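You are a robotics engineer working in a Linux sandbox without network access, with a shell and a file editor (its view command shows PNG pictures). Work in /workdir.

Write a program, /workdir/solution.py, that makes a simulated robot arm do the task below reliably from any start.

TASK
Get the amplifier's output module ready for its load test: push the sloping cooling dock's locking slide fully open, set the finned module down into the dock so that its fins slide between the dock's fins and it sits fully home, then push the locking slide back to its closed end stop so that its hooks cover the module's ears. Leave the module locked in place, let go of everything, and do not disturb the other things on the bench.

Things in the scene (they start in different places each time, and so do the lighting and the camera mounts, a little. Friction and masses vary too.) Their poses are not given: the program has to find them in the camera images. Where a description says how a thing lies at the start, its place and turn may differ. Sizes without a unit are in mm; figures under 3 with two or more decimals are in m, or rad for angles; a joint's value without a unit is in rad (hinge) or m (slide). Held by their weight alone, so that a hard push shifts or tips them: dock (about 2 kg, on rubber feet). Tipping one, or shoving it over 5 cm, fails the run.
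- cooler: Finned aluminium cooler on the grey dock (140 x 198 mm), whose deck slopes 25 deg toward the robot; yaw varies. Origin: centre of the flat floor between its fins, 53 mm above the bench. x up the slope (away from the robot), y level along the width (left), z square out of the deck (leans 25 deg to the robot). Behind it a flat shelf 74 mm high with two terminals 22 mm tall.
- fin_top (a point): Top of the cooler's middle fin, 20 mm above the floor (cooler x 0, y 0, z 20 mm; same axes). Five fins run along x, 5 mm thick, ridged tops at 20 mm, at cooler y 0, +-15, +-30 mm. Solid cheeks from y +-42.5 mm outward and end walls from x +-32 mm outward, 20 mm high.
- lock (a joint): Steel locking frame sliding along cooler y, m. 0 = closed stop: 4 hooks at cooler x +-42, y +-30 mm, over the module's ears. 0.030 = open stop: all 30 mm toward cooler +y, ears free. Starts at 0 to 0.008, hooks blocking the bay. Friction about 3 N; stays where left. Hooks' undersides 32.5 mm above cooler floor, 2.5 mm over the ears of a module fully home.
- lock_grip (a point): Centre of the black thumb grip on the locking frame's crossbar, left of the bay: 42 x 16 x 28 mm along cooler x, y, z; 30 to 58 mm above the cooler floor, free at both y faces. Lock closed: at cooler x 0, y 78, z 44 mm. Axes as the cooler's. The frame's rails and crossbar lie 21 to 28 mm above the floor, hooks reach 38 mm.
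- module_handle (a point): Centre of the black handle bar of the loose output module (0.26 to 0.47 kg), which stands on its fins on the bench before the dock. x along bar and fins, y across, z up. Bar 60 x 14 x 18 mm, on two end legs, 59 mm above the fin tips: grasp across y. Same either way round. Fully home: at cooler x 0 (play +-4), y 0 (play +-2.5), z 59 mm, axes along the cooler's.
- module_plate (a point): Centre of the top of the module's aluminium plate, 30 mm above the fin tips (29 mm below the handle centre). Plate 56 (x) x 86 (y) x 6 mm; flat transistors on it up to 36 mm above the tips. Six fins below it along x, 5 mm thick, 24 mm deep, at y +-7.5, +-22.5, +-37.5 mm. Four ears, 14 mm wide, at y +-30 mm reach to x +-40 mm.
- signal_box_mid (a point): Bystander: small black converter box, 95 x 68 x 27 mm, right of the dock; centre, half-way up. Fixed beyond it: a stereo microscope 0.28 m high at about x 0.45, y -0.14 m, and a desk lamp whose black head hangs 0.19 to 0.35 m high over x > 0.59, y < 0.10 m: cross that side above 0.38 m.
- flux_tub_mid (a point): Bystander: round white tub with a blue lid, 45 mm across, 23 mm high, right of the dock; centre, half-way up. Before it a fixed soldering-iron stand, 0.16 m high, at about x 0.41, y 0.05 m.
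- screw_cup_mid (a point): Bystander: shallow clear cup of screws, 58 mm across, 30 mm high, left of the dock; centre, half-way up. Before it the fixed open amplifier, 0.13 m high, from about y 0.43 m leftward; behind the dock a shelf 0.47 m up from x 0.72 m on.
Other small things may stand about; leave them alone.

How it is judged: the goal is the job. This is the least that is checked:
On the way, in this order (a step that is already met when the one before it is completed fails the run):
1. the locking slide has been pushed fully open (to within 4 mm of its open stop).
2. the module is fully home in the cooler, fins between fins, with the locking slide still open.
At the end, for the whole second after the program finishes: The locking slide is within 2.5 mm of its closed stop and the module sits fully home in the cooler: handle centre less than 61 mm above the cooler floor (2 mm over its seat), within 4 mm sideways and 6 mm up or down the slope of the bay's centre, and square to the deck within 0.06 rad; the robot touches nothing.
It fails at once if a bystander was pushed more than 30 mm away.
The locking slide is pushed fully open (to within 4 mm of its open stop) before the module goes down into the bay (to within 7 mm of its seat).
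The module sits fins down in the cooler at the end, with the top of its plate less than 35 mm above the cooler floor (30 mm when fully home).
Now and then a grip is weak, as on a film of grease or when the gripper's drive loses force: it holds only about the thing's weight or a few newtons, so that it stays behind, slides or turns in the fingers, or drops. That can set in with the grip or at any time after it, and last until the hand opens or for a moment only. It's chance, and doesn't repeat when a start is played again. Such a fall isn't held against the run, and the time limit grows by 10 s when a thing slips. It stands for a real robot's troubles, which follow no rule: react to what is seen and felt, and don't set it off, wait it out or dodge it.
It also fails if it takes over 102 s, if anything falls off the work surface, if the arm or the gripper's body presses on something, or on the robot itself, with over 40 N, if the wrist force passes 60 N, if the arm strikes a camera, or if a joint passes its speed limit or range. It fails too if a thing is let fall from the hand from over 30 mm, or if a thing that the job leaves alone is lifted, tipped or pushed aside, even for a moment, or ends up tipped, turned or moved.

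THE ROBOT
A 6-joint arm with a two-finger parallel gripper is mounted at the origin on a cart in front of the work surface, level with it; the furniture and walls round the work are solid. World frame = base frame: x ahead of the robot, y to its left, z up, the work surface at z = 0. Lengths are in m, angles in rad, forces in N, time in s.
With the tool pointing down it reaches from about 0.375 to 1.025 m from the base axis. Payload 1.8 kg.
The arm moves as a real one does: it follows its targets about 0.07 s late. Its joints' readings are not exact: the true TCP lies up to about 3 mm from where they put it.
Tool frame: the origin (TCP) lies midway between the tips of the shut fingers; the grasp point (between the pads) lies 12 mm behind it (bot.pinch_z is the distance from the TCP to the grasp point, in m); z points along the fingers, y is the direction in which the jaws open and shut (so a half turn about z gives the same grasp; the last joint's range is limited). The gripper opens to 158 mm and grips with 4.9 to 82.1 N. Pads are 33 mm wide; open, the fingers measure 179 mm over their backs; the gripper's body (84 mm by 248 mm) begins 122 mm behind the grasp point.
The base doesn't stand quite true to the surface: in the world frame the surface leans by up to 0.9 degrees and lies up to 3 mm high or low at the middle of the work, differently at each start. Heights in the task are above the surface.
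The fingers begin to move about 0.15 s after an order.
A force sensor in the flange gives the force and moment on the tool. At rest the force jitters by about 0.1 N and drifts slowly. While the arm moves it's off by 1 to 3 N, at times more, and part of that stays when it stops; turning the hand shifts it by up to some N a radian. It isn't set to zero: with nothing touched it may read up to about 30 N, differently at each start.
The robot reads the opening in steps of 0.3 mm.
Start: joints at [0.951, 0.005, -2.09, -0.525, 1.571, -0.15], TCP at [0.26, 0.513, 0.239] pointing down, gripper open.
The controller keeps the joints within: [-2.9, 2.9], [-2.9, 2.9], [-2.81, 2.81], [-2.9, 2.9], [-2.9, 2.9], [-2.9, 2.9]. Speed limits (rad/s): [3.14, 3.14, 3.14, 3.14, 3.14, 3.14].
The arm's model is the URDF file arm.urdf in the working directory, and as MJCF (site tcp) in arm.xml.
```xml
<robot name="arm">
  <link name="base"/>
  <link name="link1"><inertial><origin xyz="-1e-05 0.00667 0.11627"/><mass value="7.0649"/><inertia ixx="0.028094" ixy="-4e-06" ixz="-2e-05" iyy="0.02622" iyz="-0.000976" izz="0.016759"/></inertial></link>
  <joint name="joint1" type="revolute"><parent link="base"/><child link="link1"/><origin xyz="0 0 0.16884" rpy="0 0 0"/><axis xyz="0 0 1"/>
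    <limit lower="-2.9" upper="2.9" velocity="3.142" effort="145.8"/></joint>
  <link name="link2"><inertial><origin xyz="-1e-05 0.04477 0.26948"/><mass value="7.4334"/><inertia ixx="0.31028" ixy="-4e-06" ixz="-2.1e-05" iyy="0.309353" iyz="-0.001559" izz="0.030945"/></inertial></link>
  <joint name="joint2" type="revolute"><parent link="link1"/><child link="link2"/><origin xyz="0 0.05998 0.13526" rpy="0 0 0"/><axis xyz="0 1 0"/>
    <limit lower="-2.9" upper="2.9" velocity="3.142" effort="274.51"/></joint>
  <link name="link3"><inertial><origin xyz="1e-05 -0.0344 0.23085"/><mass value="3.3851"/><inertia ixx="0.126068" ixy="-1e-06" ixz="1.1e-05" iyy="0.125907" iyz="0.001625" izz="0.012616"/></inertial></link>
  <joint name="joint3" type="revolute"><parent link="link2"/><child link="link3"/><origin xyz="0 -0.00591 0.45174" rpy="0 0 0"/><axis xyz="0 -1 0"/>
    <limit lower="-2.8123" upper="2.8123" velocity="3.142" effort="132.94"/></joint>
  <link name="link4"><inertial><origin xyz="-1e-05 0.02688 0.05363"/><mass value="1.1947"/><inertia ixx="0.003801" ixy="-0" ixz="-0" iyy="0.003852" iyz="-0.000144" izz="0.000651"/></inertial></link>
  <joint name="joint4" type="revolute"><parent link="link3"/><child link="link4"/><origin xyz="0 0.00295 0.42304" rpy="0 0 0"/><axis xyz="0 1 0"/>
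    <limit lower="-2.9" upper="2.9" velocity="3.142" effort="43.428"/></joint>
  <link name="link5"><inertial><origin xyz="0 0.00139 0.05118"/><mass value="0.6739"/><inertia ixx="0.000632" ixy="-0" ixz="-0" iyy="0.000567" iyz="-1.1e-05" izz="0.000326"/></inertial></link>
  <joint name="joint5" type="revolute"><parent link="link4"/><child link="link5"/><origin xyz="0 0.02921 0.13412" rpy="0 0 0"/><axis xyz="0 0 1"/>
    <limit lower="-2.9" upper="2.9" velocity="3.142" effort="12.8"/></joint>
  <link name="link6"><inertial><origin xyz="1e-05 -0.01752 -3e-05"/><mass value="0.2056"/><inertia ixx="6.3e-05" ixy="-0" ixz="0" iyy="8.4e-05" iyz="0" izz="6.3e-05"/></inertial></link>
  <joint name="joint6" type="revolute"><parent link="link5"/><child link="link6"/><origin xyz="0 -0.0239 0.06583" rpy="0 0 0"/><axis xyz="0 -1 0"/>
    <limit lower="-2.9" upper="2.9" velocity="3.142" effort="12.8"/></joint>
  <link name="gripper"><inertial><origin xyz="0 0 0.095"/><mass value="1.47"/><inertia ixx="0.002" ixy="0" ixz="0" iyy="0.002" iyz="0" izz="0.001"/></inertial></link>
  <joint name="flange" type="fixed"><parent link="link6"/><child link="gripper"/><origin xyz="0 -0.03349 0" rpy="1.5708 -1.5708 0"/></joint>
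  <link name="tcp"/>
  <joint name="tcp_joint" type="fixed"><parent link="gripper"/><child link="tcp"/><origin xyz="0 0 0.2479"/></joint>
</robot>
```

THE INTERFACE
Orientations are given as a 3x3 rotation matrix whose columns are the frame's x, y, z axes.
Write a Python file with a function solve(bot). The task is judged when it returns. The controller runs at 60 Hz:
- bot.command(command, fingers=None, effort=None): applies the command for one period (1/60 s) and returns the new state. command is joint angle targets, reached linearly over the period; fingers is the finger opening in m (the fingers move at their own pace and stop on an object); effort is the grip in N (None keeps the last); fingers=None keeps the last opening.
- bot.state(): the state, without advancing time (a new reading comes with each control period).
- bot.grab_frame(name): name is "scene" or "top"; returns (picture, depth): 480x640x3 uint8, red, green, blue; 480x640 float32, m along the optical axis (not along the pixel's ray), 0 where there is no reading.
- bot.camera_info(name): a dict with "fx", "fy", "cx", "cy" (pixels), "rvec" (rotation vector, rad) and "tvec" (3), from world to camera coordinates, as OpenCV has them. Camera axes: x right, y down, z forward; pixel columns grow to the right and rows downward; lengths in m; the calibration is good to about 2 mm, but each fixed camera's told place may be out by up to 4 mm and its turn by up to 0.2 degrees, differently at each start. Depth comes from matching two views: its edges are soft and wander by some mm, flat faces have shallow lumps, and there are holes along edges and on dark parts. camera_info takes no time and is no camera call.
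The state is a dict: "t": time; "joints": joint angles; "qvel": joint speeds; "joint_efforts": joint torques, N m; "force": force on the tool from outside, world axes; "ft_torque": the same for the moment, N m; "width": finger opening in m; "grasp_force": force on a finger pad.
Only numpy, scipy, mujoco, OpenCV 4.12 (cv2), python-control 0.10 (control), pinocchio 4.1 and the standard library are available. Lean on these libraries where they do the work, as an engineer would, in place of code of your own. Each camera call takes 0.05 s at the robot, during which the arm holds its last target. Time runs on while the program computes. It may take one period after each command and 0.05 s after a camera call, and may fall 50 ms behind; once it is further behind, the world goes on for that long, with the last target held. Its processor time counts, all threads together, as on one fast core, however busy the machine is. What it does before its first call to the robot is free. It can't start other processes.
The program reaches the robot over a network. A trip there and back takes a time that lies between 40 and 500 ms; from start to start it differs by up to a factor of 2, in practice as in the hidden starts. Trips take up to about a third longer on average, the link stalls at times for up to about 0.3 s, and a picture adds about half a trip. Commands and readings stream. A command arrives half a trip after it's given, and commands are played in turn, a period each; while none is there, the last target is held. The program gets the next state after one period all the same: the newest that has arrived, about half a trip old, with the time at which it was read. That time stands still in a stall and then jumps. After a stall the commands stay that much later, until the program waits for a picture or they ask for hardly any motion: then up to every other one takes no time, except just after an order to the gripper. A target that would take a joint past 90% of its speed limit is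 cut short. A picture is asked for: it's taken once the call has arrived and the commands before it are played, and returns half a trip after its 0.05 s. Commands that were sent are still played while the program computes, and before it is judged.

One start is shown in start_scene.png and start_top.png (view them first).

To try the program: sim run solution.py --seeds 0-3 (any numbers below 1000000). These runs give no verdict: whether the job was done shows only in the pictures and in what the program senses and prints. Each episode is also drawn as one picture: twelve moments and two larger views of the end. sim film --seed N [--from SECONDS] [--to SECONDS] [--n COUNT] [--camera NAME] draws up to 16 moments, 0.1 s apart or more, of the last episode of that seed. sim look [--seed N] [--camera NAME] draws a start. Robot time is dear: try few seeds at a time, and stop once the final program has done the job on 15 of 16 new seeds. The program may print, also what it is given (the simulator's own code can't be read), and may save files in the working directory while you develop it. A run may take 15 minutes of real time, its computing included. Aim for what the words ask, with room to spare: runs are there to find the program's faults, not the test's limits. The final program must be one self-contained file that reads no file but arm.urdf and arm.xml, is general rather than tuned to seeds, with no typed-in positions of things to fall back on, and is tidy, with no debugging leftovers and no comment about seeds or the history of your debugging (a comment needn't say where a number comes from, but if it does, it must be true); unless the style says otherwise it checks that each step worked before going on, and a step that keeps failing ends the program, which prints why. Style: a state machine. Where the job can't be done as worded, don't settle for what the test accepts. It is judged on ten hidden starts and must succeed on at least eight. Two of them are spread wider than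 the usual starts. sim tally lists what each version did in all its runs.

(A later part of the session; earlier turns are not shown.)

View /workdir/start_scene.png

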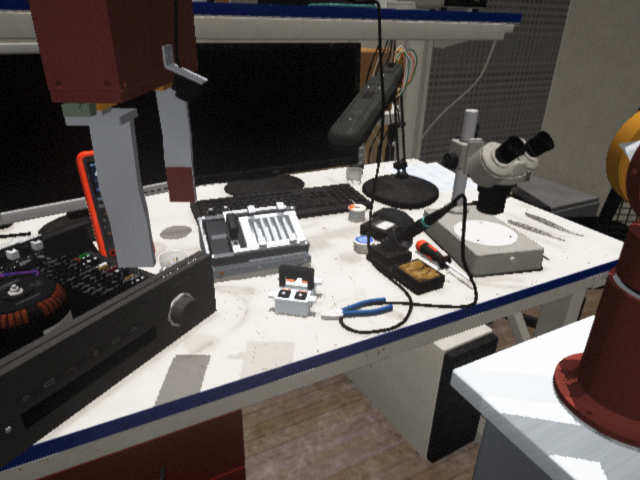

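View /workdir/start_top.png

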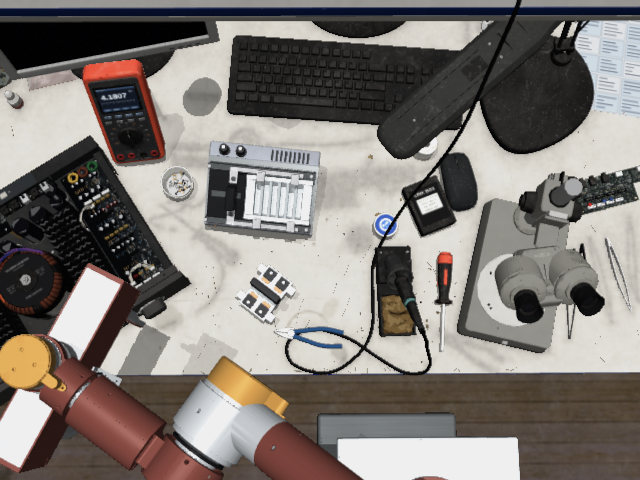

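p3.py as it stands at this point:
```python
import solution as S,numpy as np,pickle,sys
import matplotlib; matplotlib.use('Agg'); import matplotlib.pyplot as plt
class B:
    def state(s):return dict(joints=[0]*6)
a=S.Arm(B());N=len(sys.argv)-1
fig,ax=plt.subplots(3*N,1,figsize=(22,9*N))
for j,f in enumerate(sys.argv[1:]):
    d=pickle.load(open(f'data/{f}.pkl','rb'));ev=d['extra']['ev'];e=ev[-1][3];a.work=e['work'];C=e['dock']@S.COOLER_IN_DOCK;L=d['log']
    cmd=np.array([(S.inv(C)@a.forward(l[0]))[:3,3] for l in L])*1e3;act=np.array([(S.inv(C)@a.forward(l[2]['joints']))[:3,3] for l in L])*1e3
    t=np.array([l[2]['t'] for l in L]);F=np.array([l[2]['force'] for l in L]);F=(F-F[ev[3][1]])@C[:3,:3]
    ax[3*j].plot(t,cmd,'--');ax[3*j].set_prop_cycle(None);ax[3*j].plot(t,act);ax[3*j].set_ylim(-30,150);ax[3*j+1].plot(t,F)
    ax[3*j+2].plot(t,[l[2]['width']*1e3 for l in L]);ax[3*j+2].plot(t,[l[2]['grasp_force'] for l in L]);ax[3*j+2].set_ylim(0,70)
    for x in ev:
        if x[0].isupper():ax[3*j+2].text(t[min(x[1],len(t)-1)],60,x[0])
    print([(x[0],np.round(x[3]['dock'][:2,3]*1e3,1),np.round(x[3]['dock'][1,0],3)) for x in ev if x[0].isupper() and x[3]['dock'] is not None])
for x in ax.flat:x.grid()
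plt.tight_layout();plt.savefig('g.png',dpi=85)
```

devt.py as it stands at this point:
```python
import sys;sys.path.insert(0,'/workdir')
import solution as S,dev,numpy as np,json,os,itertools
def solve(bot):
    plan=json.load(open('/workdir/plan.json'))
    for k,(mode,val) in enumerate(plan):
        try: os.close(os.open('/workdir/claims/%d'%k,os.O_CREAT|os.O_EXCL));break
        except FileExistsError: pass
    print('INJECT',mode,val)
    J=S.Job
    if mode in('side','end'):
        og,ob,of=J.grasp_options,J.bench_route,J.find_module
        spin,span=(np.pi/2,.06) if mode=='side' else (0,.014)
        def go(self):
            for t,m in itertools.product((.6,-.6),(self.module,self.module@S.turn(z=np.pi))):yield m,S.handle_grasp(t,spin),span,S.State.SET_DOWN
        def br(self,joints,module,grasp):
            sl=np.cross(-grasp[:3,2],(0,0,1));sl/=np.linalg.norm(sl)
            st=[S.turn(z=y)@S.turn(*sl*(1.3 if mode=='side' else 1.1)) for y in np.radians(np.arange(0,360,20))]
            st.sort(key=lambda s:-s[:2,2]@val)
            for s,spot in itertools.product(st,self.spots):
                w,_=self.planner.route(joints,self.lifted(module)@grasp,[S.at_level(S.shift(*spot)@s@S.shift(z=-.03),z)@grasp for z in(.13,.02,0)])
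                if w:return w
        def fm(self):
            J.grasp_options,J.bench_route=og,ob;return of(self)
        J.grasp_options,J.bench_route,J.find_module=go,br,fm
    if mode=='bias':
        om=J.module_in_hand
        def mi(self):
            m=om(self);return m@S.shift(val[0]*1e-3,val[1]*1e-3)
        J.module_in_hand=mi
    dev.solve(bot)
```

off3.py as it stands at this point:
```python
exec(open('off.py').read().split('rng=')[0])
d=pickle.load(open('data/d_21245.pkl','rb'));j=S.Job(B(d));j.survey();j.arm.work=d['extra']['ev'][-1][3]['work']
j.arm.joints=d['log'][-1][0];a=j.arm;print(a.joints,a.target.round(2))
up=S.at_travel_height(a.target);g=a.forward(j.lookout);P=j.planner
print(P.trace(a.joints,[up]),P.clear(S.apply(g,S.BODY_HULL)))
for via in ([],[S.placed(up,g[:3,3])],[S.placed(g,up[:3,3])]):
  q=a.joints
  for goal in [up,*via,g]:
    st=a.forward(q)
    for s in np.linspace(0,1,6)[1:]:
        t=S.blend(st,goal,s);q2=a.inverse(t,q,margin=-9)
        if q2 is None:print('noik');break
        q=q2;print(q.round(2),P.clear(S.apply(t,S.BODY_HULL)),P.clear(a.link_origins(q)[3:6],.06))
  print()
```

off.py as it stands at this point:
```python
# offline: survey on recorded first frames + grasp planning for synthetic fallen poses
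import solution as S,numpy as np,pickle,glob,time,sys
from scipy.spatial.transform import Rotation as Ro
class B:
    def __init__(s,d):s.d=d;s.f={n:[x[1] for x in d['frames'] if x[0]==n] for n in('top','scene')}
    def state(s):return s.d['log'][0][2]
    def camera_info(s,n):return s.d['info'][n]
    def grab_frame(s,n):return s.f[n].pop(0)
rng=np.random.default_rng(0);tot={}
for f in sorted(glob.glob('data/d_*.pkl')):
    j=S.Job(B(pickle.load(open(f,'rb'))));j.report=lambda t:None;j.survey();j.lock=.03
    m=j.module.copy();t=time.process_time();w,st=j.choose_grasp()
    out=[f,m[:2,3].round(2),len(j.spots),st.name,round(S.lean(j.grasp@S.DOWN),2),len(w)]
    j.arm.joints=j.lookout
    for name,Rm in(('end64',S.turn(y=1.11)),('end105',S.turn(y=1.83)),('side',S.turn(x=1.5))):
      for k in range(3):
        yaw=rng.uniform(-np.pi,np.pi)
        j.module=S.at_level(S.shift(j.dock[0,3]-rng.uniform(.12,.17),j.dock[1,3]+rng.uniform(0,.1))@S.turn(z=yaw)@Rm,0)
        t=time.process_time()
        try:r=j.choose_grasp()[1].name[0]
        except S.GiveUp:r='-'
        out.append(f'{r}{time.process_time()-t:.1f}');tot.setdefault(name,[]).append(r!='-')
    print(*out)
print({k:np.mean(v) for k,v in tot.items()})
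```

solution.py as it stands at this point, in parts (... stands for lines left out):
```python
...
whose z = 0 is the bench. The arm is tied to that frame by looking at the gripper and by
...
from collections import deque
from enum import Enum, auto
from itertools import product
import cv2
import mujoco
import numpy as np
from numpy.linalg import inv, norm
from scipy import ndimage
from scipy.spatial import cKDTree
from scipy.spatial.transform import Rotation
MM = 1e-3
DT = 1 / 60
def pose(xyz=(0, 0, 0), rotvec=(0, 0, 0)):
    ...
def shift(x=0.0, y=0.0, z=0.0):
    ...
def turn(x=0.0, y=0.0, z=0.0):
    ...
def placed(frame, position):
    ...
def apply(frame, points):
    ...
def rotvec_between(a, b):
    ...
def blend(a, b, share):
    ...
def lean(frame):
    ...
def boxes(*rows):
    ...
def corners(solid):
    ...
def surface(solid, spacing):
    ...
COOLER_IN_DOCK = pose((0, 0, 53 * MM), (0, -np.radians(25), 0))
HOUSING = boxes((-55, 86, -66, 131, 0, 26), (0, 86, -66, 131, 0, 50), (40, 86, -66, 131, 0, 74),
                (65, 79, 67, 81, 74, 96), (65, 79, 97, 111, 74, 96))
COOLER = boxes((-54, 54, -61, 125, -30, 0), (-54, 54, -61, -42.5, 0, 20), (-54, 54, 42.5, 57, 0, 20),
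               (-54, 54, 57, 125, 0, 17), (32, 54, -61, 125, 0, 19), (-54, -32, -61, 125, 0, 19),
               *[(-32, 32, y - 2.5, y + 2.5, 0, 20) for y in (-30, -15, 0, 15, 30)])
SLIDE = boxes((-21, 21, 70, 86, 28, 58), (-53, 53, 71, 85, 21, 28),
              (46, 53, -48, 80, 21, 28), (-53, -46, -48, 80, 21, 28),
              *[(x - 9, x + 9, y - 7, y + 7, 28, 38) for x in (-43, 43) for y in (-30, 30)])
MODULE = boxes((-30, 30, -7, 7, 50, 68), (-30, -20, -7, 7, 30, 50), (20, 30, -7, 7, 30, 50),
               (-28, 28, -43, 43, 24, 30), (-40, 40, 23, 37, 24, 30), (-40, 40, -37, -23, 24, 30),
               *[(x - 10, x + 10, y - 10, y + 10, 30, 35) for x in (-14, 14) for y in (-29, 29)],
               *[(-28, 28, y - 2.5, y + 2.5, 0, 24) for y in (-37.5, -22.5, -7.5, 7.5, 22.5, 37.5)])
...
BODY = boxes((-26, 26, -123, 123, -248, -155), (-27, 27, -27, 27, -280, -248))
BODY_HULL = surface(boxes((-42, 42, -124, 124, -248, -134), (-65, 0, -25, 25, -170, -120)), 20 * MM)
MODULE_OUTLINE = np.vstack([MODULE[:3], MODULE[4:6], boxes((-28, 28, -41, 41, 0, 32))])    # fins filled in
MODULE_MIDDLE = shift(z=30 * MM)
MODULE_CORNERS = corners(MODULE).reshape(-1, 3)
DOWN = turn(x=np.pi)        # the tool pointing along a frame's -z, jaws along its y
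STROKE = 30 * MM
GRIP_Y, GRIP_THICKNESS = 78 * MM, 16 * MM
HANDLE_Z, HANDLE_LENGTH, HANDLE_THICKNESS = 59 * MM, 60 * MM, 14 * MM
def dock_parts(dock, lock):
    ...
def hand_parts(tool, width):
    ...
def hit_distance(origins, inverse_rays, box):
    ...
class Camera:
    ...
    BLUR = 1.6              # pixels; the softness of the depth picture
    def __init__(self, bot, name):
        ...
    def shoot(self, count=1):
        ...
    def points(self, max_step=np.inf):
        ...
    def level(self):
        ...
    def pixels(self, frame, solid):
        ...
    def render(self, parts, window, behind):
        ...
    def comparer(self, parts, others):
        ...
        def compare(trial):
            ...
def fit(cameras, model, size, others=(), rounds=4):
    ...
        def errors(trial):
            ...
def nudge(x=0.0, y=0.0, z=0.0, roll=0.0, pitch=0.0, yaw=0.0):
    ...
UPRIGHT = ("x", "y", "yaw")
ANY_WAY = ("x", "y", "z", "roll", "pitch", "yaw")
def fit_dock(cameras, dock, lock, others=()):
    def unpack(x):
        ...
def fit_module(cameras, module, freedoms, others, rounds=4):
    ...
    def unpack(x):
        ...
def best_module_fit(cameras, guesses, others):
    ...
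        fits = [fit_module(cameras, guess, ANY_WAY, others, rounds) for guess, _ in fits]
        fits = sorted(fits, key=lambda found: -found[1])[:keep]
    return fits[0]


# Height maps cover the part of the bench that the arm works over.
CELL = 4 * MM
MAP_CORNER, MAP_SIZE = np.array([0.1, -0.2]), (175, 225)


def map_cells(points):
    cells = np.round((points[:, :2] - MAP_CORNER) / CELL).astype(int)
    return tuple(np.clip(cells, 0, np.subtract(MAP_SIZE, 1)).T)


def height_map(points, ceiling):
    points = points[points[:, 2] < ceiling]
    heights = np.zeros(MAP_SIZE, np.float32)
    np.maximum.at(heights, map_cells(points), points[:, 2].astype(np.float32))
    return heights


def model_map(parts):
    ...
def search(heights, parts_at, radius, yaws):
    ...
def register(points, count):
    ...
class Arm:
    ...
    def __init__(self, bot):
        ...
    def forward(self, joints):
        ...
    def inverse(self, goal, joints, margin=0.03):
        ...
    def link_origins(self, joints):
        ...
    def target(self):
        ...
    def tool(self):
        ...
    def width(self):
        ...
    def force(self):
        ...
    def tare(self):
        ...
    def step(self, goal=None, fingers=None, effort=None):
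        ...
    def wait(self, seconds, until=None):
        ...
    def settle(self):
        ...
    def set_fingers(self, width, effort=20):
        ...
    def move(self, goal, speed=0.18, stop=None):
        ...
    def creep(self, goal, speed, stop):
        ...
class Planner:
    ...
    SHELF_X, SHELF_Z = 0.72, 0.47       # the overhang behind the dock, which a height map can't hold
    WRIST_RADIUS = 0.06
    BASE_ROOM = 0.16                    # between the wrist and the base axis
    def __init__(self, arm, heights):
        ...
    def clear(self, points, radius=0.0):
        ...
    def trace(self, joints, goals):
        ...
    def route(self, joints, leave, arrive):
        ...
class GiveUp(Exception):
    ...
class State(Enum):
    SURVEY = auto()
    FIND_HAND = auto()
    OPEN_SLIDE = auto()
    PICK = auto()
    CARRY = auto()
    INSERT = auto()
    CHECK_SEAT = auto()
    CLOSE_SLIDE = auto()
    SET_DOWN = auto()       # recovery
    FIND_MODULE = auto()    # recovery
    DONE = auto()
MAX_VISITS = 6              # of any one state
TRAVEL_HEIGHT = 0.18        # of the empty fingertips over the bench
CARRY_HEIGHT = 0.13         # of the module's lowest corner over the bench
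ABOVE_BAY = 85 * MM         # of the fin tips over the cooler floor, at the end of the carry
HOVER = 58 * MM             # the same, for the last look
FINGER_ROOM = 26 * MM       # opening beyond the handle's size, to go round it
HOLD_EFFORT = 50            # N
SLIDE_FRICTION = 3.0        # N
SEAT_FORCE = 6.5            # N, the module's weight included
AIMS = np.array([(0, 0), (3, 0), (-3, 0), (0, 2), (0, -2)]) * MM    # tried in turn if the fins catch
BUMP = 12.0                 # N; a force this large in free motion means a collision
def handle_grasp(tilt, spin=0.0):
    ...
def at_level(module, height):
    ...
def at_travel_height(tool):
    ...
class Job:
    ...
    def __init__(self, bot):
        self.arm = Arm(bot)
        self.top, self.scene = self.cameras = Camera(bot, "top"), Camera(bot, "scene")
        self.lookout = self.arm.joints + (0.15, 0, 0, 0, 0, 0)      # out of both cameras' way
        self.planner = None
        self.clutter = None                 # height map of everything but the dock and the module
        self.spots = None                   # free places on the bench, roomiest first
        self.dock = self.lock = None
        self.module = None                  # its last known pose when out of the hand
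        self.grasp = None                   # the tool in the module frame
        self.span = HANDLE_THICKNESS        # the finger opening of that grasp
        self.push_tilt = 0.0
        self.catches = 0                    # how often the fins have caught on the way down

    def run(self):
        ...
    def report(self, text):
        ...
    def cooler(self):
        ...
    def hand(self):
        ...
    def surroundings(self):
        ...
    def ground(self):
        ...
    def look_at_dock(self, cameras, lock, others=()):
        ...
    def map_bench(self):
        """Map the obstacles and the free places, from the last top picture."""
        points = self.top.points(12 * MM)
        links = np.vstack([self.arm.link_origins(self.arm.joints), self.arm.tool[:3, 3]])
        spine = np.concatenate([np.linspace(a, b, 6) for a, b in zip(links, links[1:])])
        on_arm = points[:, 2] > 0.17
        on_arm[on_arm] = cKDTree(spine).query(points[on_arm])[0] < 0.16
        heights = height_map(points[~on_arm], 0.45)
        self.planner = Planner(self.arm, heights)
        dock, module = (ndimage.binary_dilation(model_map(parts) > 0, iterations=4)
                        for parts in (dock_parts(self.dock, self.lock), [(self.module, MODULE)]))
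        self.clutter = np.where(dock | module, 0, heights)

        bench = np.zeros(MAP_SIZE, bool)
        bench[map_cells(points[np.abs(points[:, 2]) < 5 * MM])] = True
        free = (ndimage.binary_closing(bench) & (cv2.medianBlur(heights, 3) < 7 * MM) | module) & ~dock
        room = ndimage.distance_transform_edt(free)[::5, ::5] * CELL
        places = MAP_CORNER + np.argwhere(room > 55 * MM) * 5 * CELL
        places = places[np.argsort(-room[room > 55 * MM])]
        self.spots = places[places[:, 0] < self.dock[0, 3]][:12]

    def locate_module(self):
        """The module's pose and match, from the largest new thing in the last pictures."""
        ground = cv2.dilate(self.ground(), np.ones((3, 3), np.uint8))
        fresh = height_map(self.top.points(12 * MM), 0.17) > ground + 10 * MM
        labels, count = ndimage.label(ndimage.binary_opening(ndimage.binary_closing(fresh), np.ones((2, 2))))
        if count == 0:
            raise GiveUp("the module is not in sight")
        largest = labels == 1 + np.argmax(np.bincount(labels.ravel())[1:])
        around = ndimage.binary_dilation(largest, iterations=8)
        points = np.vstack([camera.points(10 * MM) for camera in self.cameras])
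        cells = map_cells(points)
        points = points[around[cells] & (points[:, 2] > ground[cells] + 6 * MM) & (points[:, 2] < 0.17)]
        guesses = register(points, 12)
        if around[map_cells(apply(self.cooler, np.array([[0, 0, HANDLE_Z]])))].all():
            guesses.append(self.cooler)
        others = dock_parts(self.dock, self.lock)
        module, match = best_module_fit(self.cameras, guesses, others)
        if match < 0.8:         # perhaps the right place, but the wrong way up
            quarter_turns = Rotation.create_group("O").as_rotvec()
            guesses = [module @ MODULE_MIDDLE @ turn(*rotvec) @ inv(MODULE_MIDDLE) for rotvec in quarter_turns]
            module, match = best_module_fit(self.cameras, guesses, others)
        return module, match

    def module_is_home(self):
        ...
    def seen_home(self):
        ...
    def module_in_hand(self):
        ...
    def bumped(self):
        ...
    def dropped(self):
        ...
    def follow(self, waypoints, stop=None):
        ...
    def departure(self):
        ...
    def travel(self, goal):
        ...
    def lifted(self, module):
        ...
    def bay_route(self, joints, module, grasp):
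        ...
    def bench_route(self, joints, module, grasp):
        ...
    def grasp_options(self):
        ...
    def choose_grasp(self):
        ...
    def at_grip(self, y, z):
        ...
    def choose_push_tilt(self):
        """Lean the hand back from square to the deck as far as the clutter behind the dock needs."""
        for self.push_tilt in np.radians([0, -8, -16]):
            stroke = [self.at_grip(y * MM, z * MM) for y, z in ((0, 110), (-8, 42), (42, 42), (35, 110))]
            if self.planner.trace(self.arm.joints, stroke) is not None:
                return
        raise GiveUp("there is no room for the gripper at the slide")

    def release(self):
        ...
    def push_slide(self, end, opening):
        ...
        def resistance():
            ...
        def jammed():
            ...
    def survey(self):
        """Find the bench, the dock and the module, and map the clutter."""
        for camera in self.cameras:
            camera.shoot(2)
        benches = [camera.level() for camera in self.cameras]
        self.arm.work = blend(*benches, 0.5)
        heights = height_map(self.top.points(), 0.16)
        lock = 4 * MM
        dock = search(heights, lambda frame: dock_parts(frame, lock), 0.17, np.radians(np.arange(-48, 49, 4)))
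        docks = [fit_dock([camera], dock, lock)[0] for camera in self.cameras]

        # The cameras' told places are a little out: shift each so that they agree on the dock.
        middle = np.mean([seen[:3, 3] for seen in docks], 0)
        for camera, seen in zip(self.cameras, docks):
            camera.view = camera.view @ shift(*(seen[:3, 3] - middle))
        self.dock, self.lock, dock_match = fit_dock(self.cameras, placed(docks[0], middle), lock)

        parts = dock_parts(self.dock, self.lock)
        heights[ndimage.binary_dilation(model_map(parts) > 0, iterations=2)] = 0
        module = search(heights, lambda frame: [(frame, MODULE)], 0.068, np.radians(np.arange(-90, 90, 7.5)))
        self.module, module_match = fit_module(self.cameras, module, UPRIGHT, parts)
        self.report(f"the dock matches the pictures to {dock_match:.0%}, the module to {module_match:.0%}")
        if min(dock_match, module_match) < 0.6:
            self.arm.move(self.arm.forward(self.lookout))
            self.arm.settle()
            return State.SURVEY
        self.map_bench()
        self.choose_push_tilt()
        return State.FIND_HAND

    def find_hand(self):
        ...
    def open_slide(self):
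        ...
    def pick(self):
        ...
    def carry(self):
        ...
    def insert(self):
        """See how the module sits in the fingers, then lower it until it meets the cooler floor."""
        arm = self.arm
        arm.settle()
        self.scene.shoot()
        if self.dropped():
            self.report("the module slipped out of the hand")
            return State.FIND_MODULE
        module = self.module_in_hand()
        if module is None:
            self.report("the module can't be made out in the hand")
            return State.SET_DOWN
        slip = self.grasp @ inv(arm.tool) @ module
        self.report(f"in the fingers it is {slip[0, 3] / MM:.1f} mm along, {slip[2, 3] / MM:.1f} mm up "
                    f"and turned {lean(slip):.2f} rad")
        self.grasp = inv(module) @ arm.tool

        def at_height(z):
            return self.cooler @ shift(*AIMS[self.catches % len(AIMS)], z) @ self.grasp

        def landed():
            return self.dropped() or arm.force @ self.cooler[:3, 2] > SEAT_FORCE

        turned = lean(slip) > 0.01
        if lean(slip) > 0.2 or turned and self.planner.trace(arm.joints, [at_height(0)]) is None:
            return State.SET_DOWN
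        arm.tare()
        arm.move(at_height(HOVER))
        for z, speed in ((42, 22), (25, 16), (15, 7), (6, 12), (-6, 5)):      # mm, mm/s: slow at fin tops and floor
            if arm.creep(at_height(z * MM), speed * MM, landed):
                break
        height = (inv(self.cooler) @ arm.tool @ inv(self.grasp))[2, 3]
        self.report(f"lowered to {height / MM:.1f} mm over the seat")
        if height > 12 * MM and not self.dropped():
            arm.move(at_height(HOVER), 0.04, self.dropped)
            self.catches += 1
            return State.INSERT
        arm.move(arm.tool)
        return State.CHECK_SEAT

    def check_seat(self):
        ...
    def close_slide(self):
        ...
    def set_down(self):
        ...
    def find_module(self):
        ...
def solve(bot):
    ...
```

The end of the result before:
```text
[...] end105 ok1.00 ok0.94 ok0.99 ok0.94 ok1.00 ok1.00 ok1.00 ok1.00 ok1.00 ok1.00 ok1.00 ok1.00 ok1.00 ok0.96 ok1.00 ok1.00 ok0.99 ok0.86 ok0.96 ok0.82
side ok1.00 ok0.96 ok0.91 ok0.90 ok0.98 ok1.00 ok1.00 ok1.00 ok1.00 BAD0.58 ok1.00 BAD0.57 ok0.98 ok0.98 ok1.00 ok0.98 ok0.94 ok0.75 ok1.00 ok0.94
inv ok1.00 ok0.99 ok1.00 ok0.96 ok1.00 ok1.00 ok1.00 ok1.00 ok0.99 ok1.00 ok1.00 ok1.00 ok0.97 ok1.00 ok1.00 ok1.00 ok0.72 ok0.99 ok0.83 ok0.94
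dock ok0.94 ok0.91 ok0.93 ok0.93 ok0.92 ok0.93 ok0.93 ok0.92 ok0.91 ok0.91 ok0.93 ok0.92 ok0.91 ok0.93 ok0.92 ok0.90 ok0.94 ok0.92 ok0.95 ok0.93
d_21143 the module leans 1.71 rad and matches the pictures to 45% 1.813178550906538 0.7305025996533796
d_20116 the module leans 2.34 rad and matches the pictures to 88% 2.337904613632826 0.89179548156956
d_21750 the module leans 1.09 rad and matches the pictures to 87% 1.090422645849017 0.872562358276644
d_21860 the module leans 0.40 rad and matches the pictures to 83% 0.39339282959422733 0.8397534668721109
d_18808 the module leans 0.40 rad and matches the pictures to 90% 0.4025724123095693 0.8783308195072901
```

```bash
cd /workdir; python - <<'E'
s=open('solution.py').read()
a="""        for self.push_tilt in np.radians([0, -8, -16]):
"""
assert a in s
s=s.replace(a,"""        for tilt in np.radians([0, -8, -16]):
            self.push_tilt = tilt
""")
open('solution.py','w').write(s)
s=open('devt.py').read()
s=s.replace("    dev.solve(bot)","""    if mode=='tilt':
        og=J.grasp_options
        J.choose_push_tilt=lambda self:setattr(self,'push_tilt',np.radians(-16))
        J.grasp_options=lambda self:(o for o in og(self) if abs(o[1][0,3]-.015*np.sin(np.radians(val)))<1e-4 or o[3].name!='CARRY')
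    dev.solve(bot)""")
open('devt.py','w').write(s)
E
rm -rf claims; mkdir claims; echo '[["side",[-1,0]],["side",[0,1]],["tilt",24],["tilt",-24]]' > plan.json; sim run devt.py --seeds 31-34 | grep -v -E "gripper seen|SURVEY|FIND_HAND|OPEN_SL|dock matches"
```

```text
seed 31: ran (71.93 s, 15.99 s of it while the program computed)
  peaks (forces smoothed over 0.04 s; joint_speed as a share of its limit): {'wrist_N': 8.82, 'joint_speed': 0.5}
  printed:
    INJECT side [0, 1]
     13.4 s  slide felt at 28.7 mm and seen at 28.2 mm
     13.4 s  PICK
     21.7 s  SET_DOWN
     32.8 s  FIND_MODULE
     37.8 s  the module leans 2.14 rad and matches the pictures to 34%
     37.8 s  FIND_MODULE
     43.3 s  the module leans 1.63 rad and matches the pictures to 48%
     43.3 s  FIND_MODULE
     49.3 s  the module leans 1.62 rad and matches the pictures to 49%
     49.3 s  FIND_MODULE
     55.5 s  the module leans 1.62 rad and matches the pictures to 50%
     55.5 s  FIND_MODULE
     61.6 s  the module leans 2.77 rad and matches the pictures to 32%
     61.6 s  FIND_MODULE
     67.1 s  the module leans 1.63 rad and matches the pictures to 48%
     67.1 s  giving up: FIND_MODULE was tried 6 times
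    saved d_21245
seed 32: ran (43.08 s, 1.99 s of it while the program computed)
  peaks (forces smoothed over 0.04 s; joint_speed as a share of its limit): {'wrist_N': 10.8, 'joint_speed': 0.82}
  printed:
    INJECT tilt 24
     13.0 s  slide felt at 28.7 mm and seen at 30.1 mm
     13.0 s  PICK
     19.4 s  CARRY
     22.5 s  INSERT
     22.8 s  in the fingers it is 0.2 mm along, 0.7 mm up and turned 0.00 rad
     29.2 s  lowered to 1.1 mm over the seat
     29.5 s  CHECK_SEAT
     31.6 s  module -4.8, -1.0, -0.0 mm and 0.03 rad from its seat
     31.6 s  CLOSE_SLIDE
     40.6 s  slide felt at -0.6 mm and seen at -1.2 mm
     40.6 s  module -5.9, -2.1, -0.2 mm and 0.03 rad from its seat
     40.6 s  done: the module is home and locked
    saved d_21953
seed 33: ran (57.16 s, 2.43 s of it while the program computed)
  peaks (forces smoothed over 0.04 s; joint_speed as a share of its limit): {'wrist_N': 11.87, 'joint_speed': 0.47}
  printed:
    INJECT side [-1, 0]
     14.2 s  slide felt at 30.3 mm and seen at 28.6 mm
     14.2 s  PICK
     22.3 s  SET_DOWN
     22.8 s  FIND_MODULE
     26.3 s  the module leans 0.01 rad and matches the pictures to 90%
     26.3 s  module -162.5, 132.6, 16.9 mm and 0.44 rad from its seat
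     26.3 s  PICK
     34.0 s  CARRY
     36.9 s  INSERT
     37.7 s  in the fingers it is -8.3 mm along, -1.2 mm up and turned 0.09 rad
     43.6 s  lowered to 1.9 mm over the seat
     43.8 s  CHECK_SEAT
     45.9 s  module -3.0, -0.5, 0.7 mm and 0.03 rad from its seat
     45.9 s  CLOSE_SLIDE
     55.1 s  slide felt at 0.2 mm and seen at -1.0 mm
     55.1 s  module -3.2, -1.0, 0.3 mm and 0.04 rad from its seat
     55.1 s  done: the module is home and locked
    saved d_23969
seed 34: ran (43.45 s, 1.72 s of it while the program computed)
  peaks (forces smoothed over 0.04 s; joint_speed as a share of its limit): {'wrist_N': 16.47, 'joint_speed': 0.73}
  printed:
    INJECT tilt -24
     13.5 s  slide felt at 31.1 mm and seen at 29.4 mm
     13.5 s  PICK
     20.1 s  CARRY
     23.0 s  INSERT
     23.8 s  in the fingers it is 0.5 mm along, 0.7 mm up and turned 0.00 rad
     29.8 s  lowered to 1.2 mm over the seat
     30.0 s  CHECK_SEAT
     32.0 s  module -3.9, 0.0, 0.8 mm and 0.03 rad from its seat
     32.0 s  CLOSE_SLIDE
     41.3 s  slide felt at 0.2 mm and seen at -0.7 mm
     41.3 s  module -5.7, -0.9, 0.9 mm and 0.03 rad from its seat
     41.3 s  done: the module is home and locked
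    saved d_22774
seed 31 drawn, picture: /workdir/pics/film_36_31.png
seed 32 drawn, picture: /workdir/pics/film_36_32.png
seed 33 drawn, picture: /workdir/pics/film_36_33.png
seed 34 drawn, picture: /workdir/pics/film_36_34.png
4 run
```

```bash
cd /workdir; python p3.py d_23969 >/dev/null; cp g.png g1.png; cat > off6.py <<'E'
exec(open('off.py').read().split('rng=')[0])
import matplotlib; matplotlib.use('Agg'); import matplotlib.pyplot as plt
d=pickle.load(open('data/d_21245.pkl','rb'));d['frames']=[x for x in d['frames'] if x[1] is not None];j=S.Job(B(d));j.report=lambda t:None;j.survey()
e=[e for e in d['extra']['ev'] if 'leans' in e[0]][0];fr=d['frames'][e[2]-4:e[2]];j.dock,j.lock=e[3]['dock'],e[3]['lock']
j.top.depth=fr[0][1][1];j.scene.depth=fr[2][1][1]
o=S.register
fig,ax=plt.subplots(2,3,figsize=(18,11));ax=ax.ravel()
def reg(p,c):
    ax[0].scatter(-p[:,1],p[:,0],c=p[:,2]);ax[1].plot(-p[:,1],p[:,2],'.');ax[2].plot(p[:,0],p[:,2],'.');return o(p,c)
S.register=reg
G,q=j.locate_module();print(G.round(3),q);P=S.apply(G,S.surface(S.MODULE,.006));ax[0].plot(-P[:,1],P[:,0],'r.',ms=1);ax[1].plot(-P[:,1],P[:,2],'r.',ms=1);ax[2].plot(P[:,0],P[:,2],'r.',ms=1)
for a in ax[:3]:a.axis('equal')
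ax[3].imshow(fr[0][1][0][180:340,220:400]);ax[4].imshow(fr[2][1][0][200:340,240:400]);ax[5].imshow(fr[2][1][1][200:340,240:400],vmin=.7,vmax=1.1)
plt.tight_layout();plt.savefig('g.png',dpi=85)
E
python off6.py
```

View /workdir/g.png

View /workdir/g1.png

```text
[[ 0.419 -0.872 -0.254  0.383]
 [-0.907 -0.388 -0.162  0.566]
 [ 0.043  0.298 -0.953  0.103]
 [ 0.     0.     0.     1.   ]] 0.3469834850016852
```

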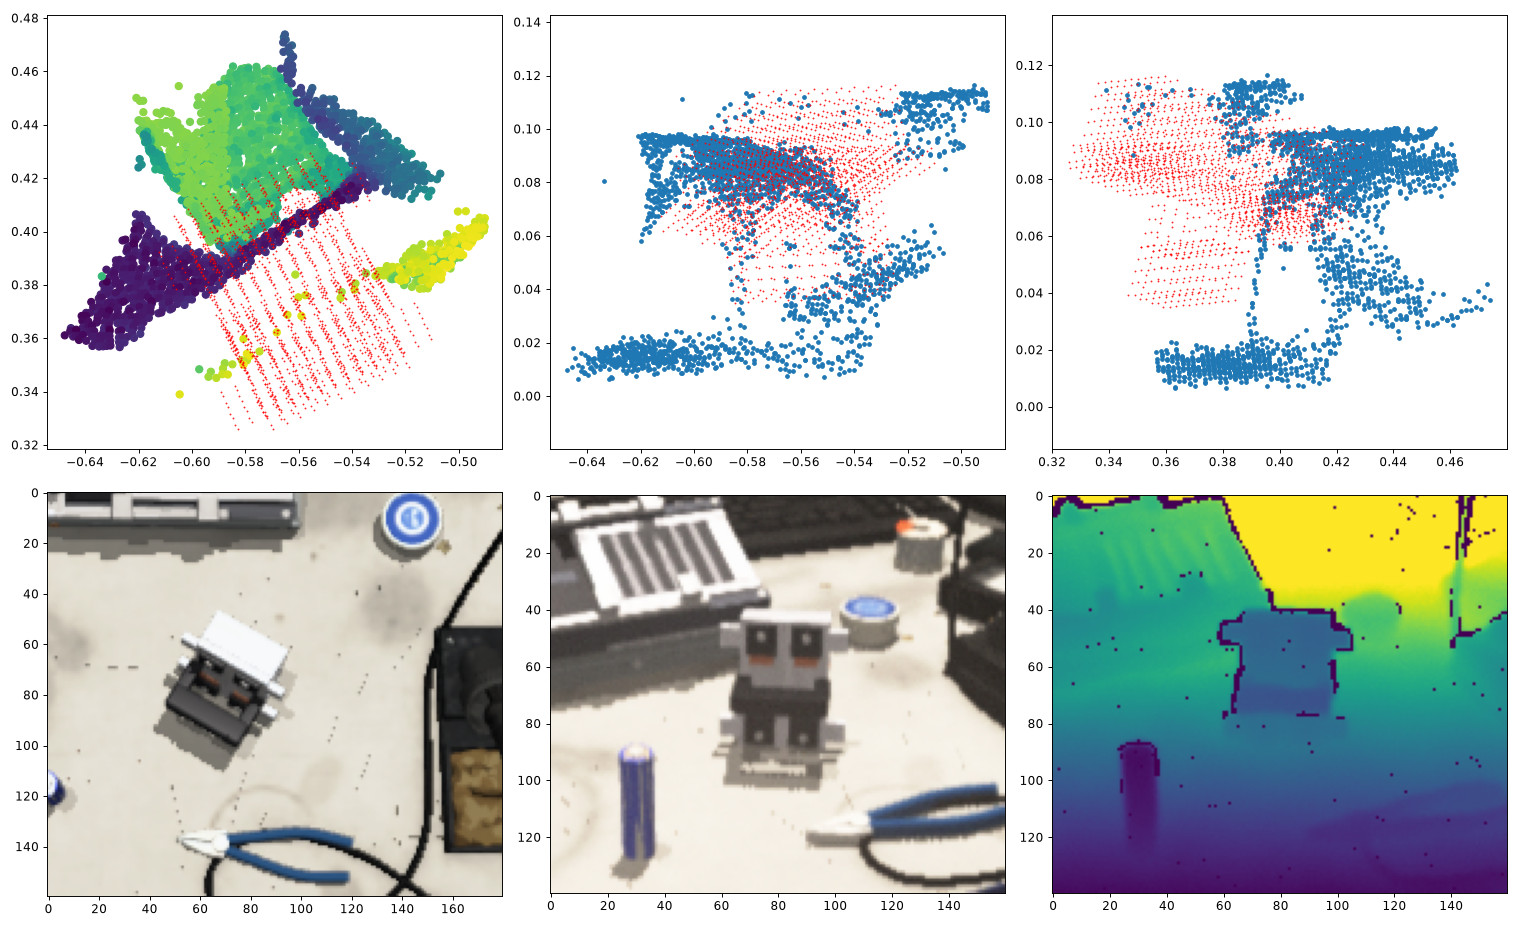

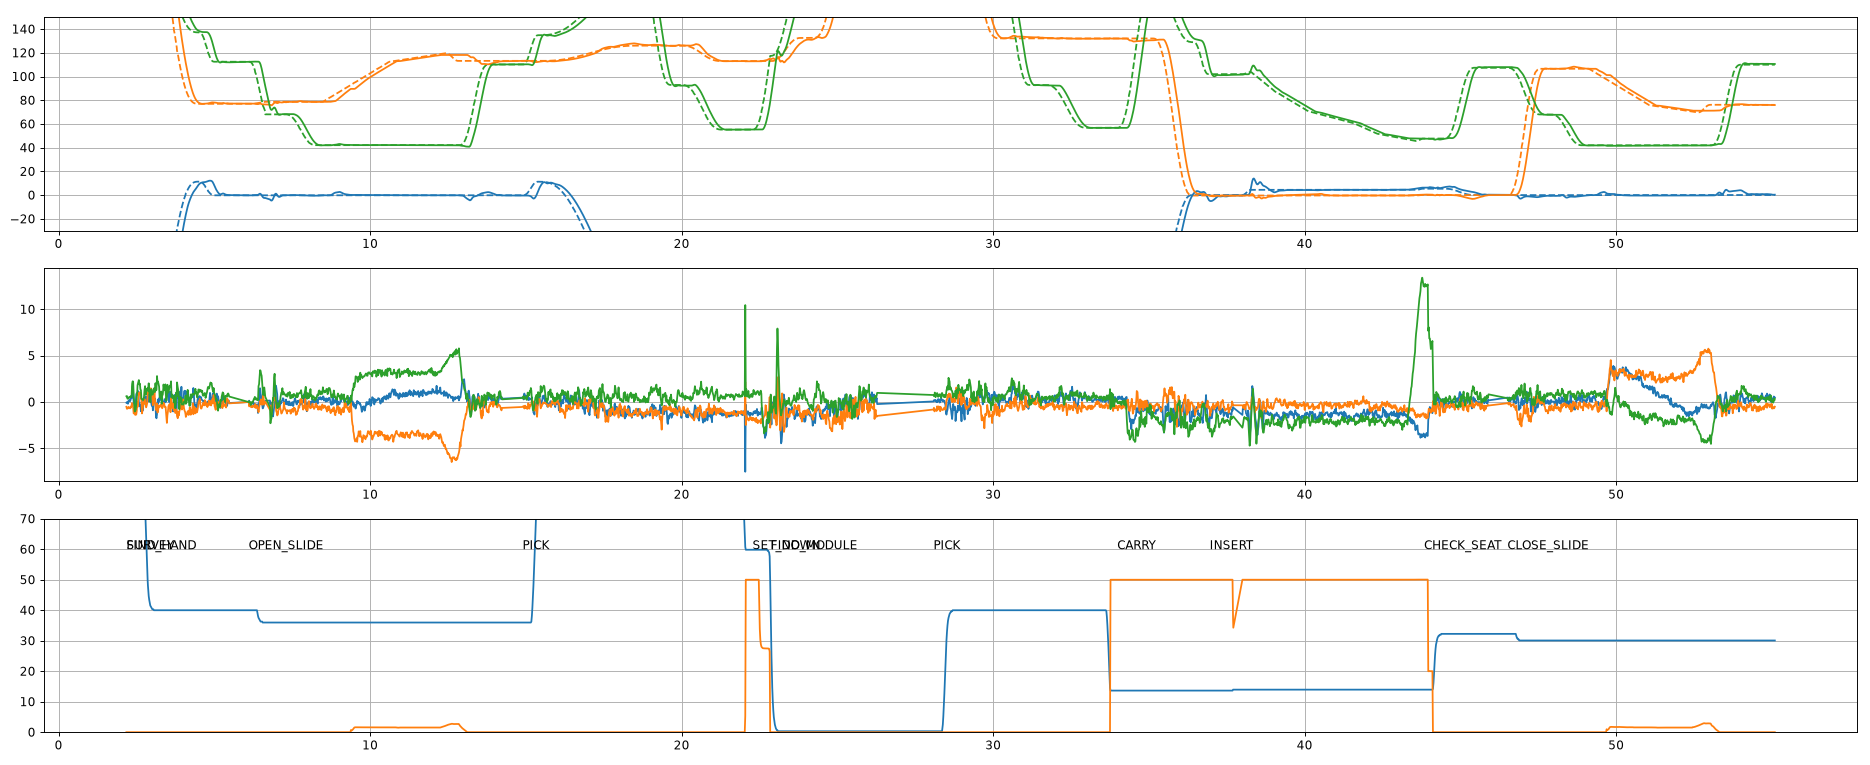

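```bash
cd /workdir; python - <<'E'
s=open('solution.py').read()
def R(a,b):
    global s
    assert s.count(a)==1,a
    s=s.replace(a,b)
R("""        self.clutter = np.where(dock | module, 0, heights)

        bench = np.zeros(MAP_SIZE, bool)
        bench[map_cells(points[np.abs(points[:, 2]) < 5 * MM])] = True
        free = (ndimage.binary_closing(bench) & (cv2.medianBlur(heights, 3) < 7 * MM) | module) & ~dock
""","""        hidden = ndimage.binary_opening(~covered(points[points[:, 2] < LOW]), iterations=3)
        hidden = ndimage.binary_dilation(hidden, iterations=3)
        self.clutter = np.where(dock | module, 0, np.maximum(heights, hidden * LOW))

        bench = ndimage.binary_closing(covered(points[np.abs(points[:, 2]) < 5 * MM]))
        free = (bench & (cv2.medianBlur(heights, 3) < 7 * MM) | module) & ~dock
""")
R("""def height_map(points""","""def covered(points):
    cells = np.zeros(MAP_SIZE, bool)
    cells[map_cells(points)] = True
    return cells


def height_map(points""")
R("""MAP_CORNER, MAP_SIZE = np.array([0.1, -0.2]), (175, 225)
""","""MAP_CORNER, MAP_SIZE = np.array([0.1, -0.2]), (175, 225)
LOW = 0.17                  # the dock and the module, however it lies, are lower than this
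""")
R("on_arm = points[:, 2] > 0.17","on_arm = points[:, 2] > LOW")
R("self.top.points(12 * MM), 0.17)","self.top.points(12 * MM), LOW)")
R("(points[:, 2] < 0.17)","(points[:, 2] < LOW)")
R("height_map(self.top.points(), 0.16)","height_map(self.top.points(), LOW)")
R("""        self.grasp = inv(module) @ arm.tool
""","""        self.grasp = inv(module) @ arm.tool
        if norm(slip[:3, 3]) > 3 * MM:      # the slip explains any catch before it
            self.catches = 0
""")
R("# height map of everything but the dock and the module","# height map without the dock and the module; LOW where hidden")
open('solution.py','w').write(s)
E
sed -i "s/j=S.Job(B(pickle.load(open(f,'rb'))))/j=S.Job(B(ld(f)))/" off.py off4.py; sed -i "s/^class B:/def ld(f):\n    d=pickle.load(open(f,'rb'));d['frames']=[x for x in d['frames'] if x[1] is not None];return d\nclass B:/" off.py
export OMP_NUM_THREADS=1; python off6.py; python off4.py | tail -12 & python off.py | cut -c1-50; wait
rm -rf claims; mkdir claims; echo '[["side",[-1,0]],["side",[0,1]]]' > plan.json; sim run devt.py --seeds 31-32 | grep -v -E "gripper seen|SURVEY|FIND_HAND|OPEN_SL|dock matches"
```

```text
[[ 0.505 -0.109 -0.856  0.472]
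 [ 0.863  0.048  0.503  0.222]
 [-0.013 -0.993  0.118  0.04 ]
 [ 0.     0.     0.     1.   ]] 0.8794946550048591
data/d_18808.pkl [0.51 0.36] 12 CARRY 0.0 4 -0.1 S
data/d_19741.pkl [0.46 0.28] 12 CARRY 0.0 4 C0.1 C
data/d_20116.pkl [0.47 0.29] 12 CARRY 0.0 4 S0.1 C
data/d_20342.pkl [0.55 0.16] 12 CARRY 0.0 4 S0.2 C
data/d_21143.pkl [0.47 0.34] 12 CARRY 0.0 4 S0.1 S
data/d_21245.pkl [0.48 0.27] 12 CARRY 0.0 4 C0.1 C
data/d_21455.pkl [0.41 0.31] 12 CARRY 0.0 4 S0.1 S
data/d_21750.pkl [0.44 0.33] 12 CARRY 0.0 4 -0.1 -
data/d_21860.pkl [0.44 0.31] 12 CARRY 0.0 4 -0.1 S
data/d_21953.pkl [0.43 0.26] 12 CARRY 0.0 4 C0.1 C
data/d_22072.pkl [0.48 0.2 ] 12 CARRY 0.0 4 C0.1 C
data/d_22127.pkl [0.46 0.2 ] 12 CARRY 0.0 4 C0.2 C
data/d_22429.pkl [0.47 0.25] 12 CARRY 0.0 4 S0.2 S
data/d_22774.pkl [0.48 0.17] 12 CARRY 0.0 4 C0.2 C
data/d_23354.pkl [0.35 0.36] 12 CARRY 0.0 4 S0.2 S
data/d_23375.pkl [0.42 0.23] 12 CARRY 0.0 4 C0.1 C
data/d_23799.pkl [0.45 0.33] 12 CARRY 0.0 4 S0.5 S
data/d_23857.pkl [0.49 0.37] 12 CARRY 0.0 4 S0.2 S
data/d_23874.pkl [0.42 0.28] 12 CARRY 0.0 4 -0.1 S
data/d_23969.pkl [0.45 0.26] 12 CARRY 0.0 4 S0.2 S
{'end64': np.float64(0.85), 'end105': np.float64(0
1.0863439370000094
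up ok1.00 ok1.00 ok0.96 ok1.00 ok1.00 ok1.00 ok1.00 ok1.00 ok1.00 ok1.00 ok1.00 ok0.94 ok1.00 ok1.00 ok1.00 ok1.00 ok1.00 ok1.00 ok1.00 ok1.00
end64 BAD0.87 ok0.94 ok0.94 ok0.90 ok1.00 ok1.00 ok1.00 ok1.00 ok1.00 ok0.98 ok0.98 ok0.98 ok0.99 ok1.00 ok1.00 ok1.00 ok0.97 ok1.00 ok1.00 ok1.00
end105 ok1.00 ok0.94 ok0.99 ok0.94 ok1.00 ok1.00 ok1.00 ok1.00 ok1.00 ok1.00 ok0.97 ok0.97 ok1.00 ok1.00 ok1.00 ok0.88 ok1.00 ok1.00 ok1.00 ok1.00
side ok1.00 ok0.96 ok0.91 ok0.90 ok0.97 ok1.00 ok1.00 ok1.00 ok1.00 BAD0.58 ok0.99 ok0.98 ok0.98 ok0.97 ok1.00 ok1.00 ok1.00 ok1.00 ok1.00 ok1.00
inv ok1.00 ok0.99 ok1.00 ok0.96 ok1.00 ok1.00 ok1.00 ok1.00 ok0.99 ok1.00 ok0.98 ok1.00 ok1.00 ok0.97 ok1.00 ok1.00 ok0.89 ok0.99 ok1.00 ok1.00
dock ok0.94 ok0.91 ok0.93 ok0.94 ok0.92 ok0.93 ok0.93 ok0.92 ok0.91 ok0.91 ok0.91 ok0.92 ok0.90 ok0.91 ok0.94 ok0.92 ok0.92 ok0.92 ok0.93 ok0.92
d_21143 the module leans 1.71 rad and matches the pictures to 45% 1.7014628995556174 0.4251528848710449
d_20116 the module leans 2.34 rad and matches the pictures to 88% 2.3392843089922772 0.8932477413219211
d_21750 the module leans 1.09 rad and matches the pictures to 87% 1.090422645849017 0.872562358276644
d_21860 the module leans 0.40 rad and matches the pictures to 83% 0.39339282959422733 0.8397534668721109
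d_18808 the module leans 0.40 rad and matches the pictures to 90% 0.4025724123095693 0.8783308195072901
seed 31: ran (90.08 s, 4.98 s of it while the program computed)
  peaks (forces smoothed over 0.04 s; joint_speed as a share of its limit): {'wrist_N': 15.98, 'joint_speed': 0.71}
  printed:
    INJECT side [-1, 0]
     14.0 s  slide felt at 28.9 mm and seen at 28.1 mm
     14.0 s  PICK
     22.4 s  SET_DOWN
     32.9 s  FIND_MODULE
     37.6 s  the module leans 1.46 rad and matches the pictures to 84%
     37.6 s  module -139.1, -0.4, 50.3 mm and 1.03 rad from its seat
     37.6 s  PICK
     45.8 s  SET_DOWN
     52.7 s  FIND_MODULE
     57.3 s  the module leans 0.01 rad and matches the pictures to 93%
     57.3 s  module -204.7, 24.2, 36.6 mm and 0.43 rad from its seat
     57.3 s  PICK
     66.7 s  CARRY
     70.3 s  INSERT
     71.3 s  in the fingers it is 1.0 mm along, 1.5 mm up and turned 0.00 rad
     77.1 s  lowered to 2.1 mm over the seat
     77.4 s  CHECK_SEAT
     79.4 s  module -3.3, -2.2, 0.4 mm and 0.03 rad from its seat
     79.4 s  CLOSE_SLIDE
     88.0 s  slide felt at -0.9 mm and seen at -2.7 mm
     88.0 s  module -4.9, -2.6, 0.2 mm and 0.03 rad from its seat
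     88.0 s  done: the module is home and locked
    saved d_21245
seed 32: ran (87.68 s, 3.7 s of it while the program computed)
  peaks (forces smoothed over 0.04 s; joint_speed as a share of its limit): {'wrist_N': 10.67, 'joint_speed': 0.62}
  printed:
    INJECT side [0, 1]
     12.7 s  slide felt at 28.3 mm and seen at 29.5 mm
     12.7 s  PICK
     18.9 s  SET_DOWN
     27.3 s  FIND_MODULE
     33.4 s  the module leans 1.45 rad and matches the pictures to 83%
     33.4 s  module -120.4, -135.5, 41.6 mm and 1.41 rad from its seat
     33.4 s  PICK
     43.0 s  SET_DOWN
     50.6 s  FIND_MODULE
     56.7 s  the module leans 0.02 rad and matches the pictures to 91%
     56.7 s  module -144.0, -102.1, 8.4 mm and 0.45 rad from its seat
     56.7 s  PICK
     65.4 s  CARRY
     68.2 s  INSERT
     68.8 s  in the fingers it is -1.1 mm along, 0.3 mm up and turned 0.00 rad
     74.8 s  lowered to 1.1 mm over the seat
     75.0 s  CHECK_SEAT
     77.0 s  module -4.3, 0.0, 0.2 mm and 0.03 rad from its seat
     77.0 s  CLOSE_SLIDE
     85.6 s  slide felt at -0.7 mm and seen at -1.2 mm
     85.6 s  module -6.4, -0.7, -0.1 mm and 0.04 rad from its seat
     85.6 s  done: the module is home and locked
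    saved d_21953
seed 31 drawn, picture: /workdir/pics/film_38_31.png
seed 32 drawn, picture: /workdir/pics/film_38_32.png
2 run
```

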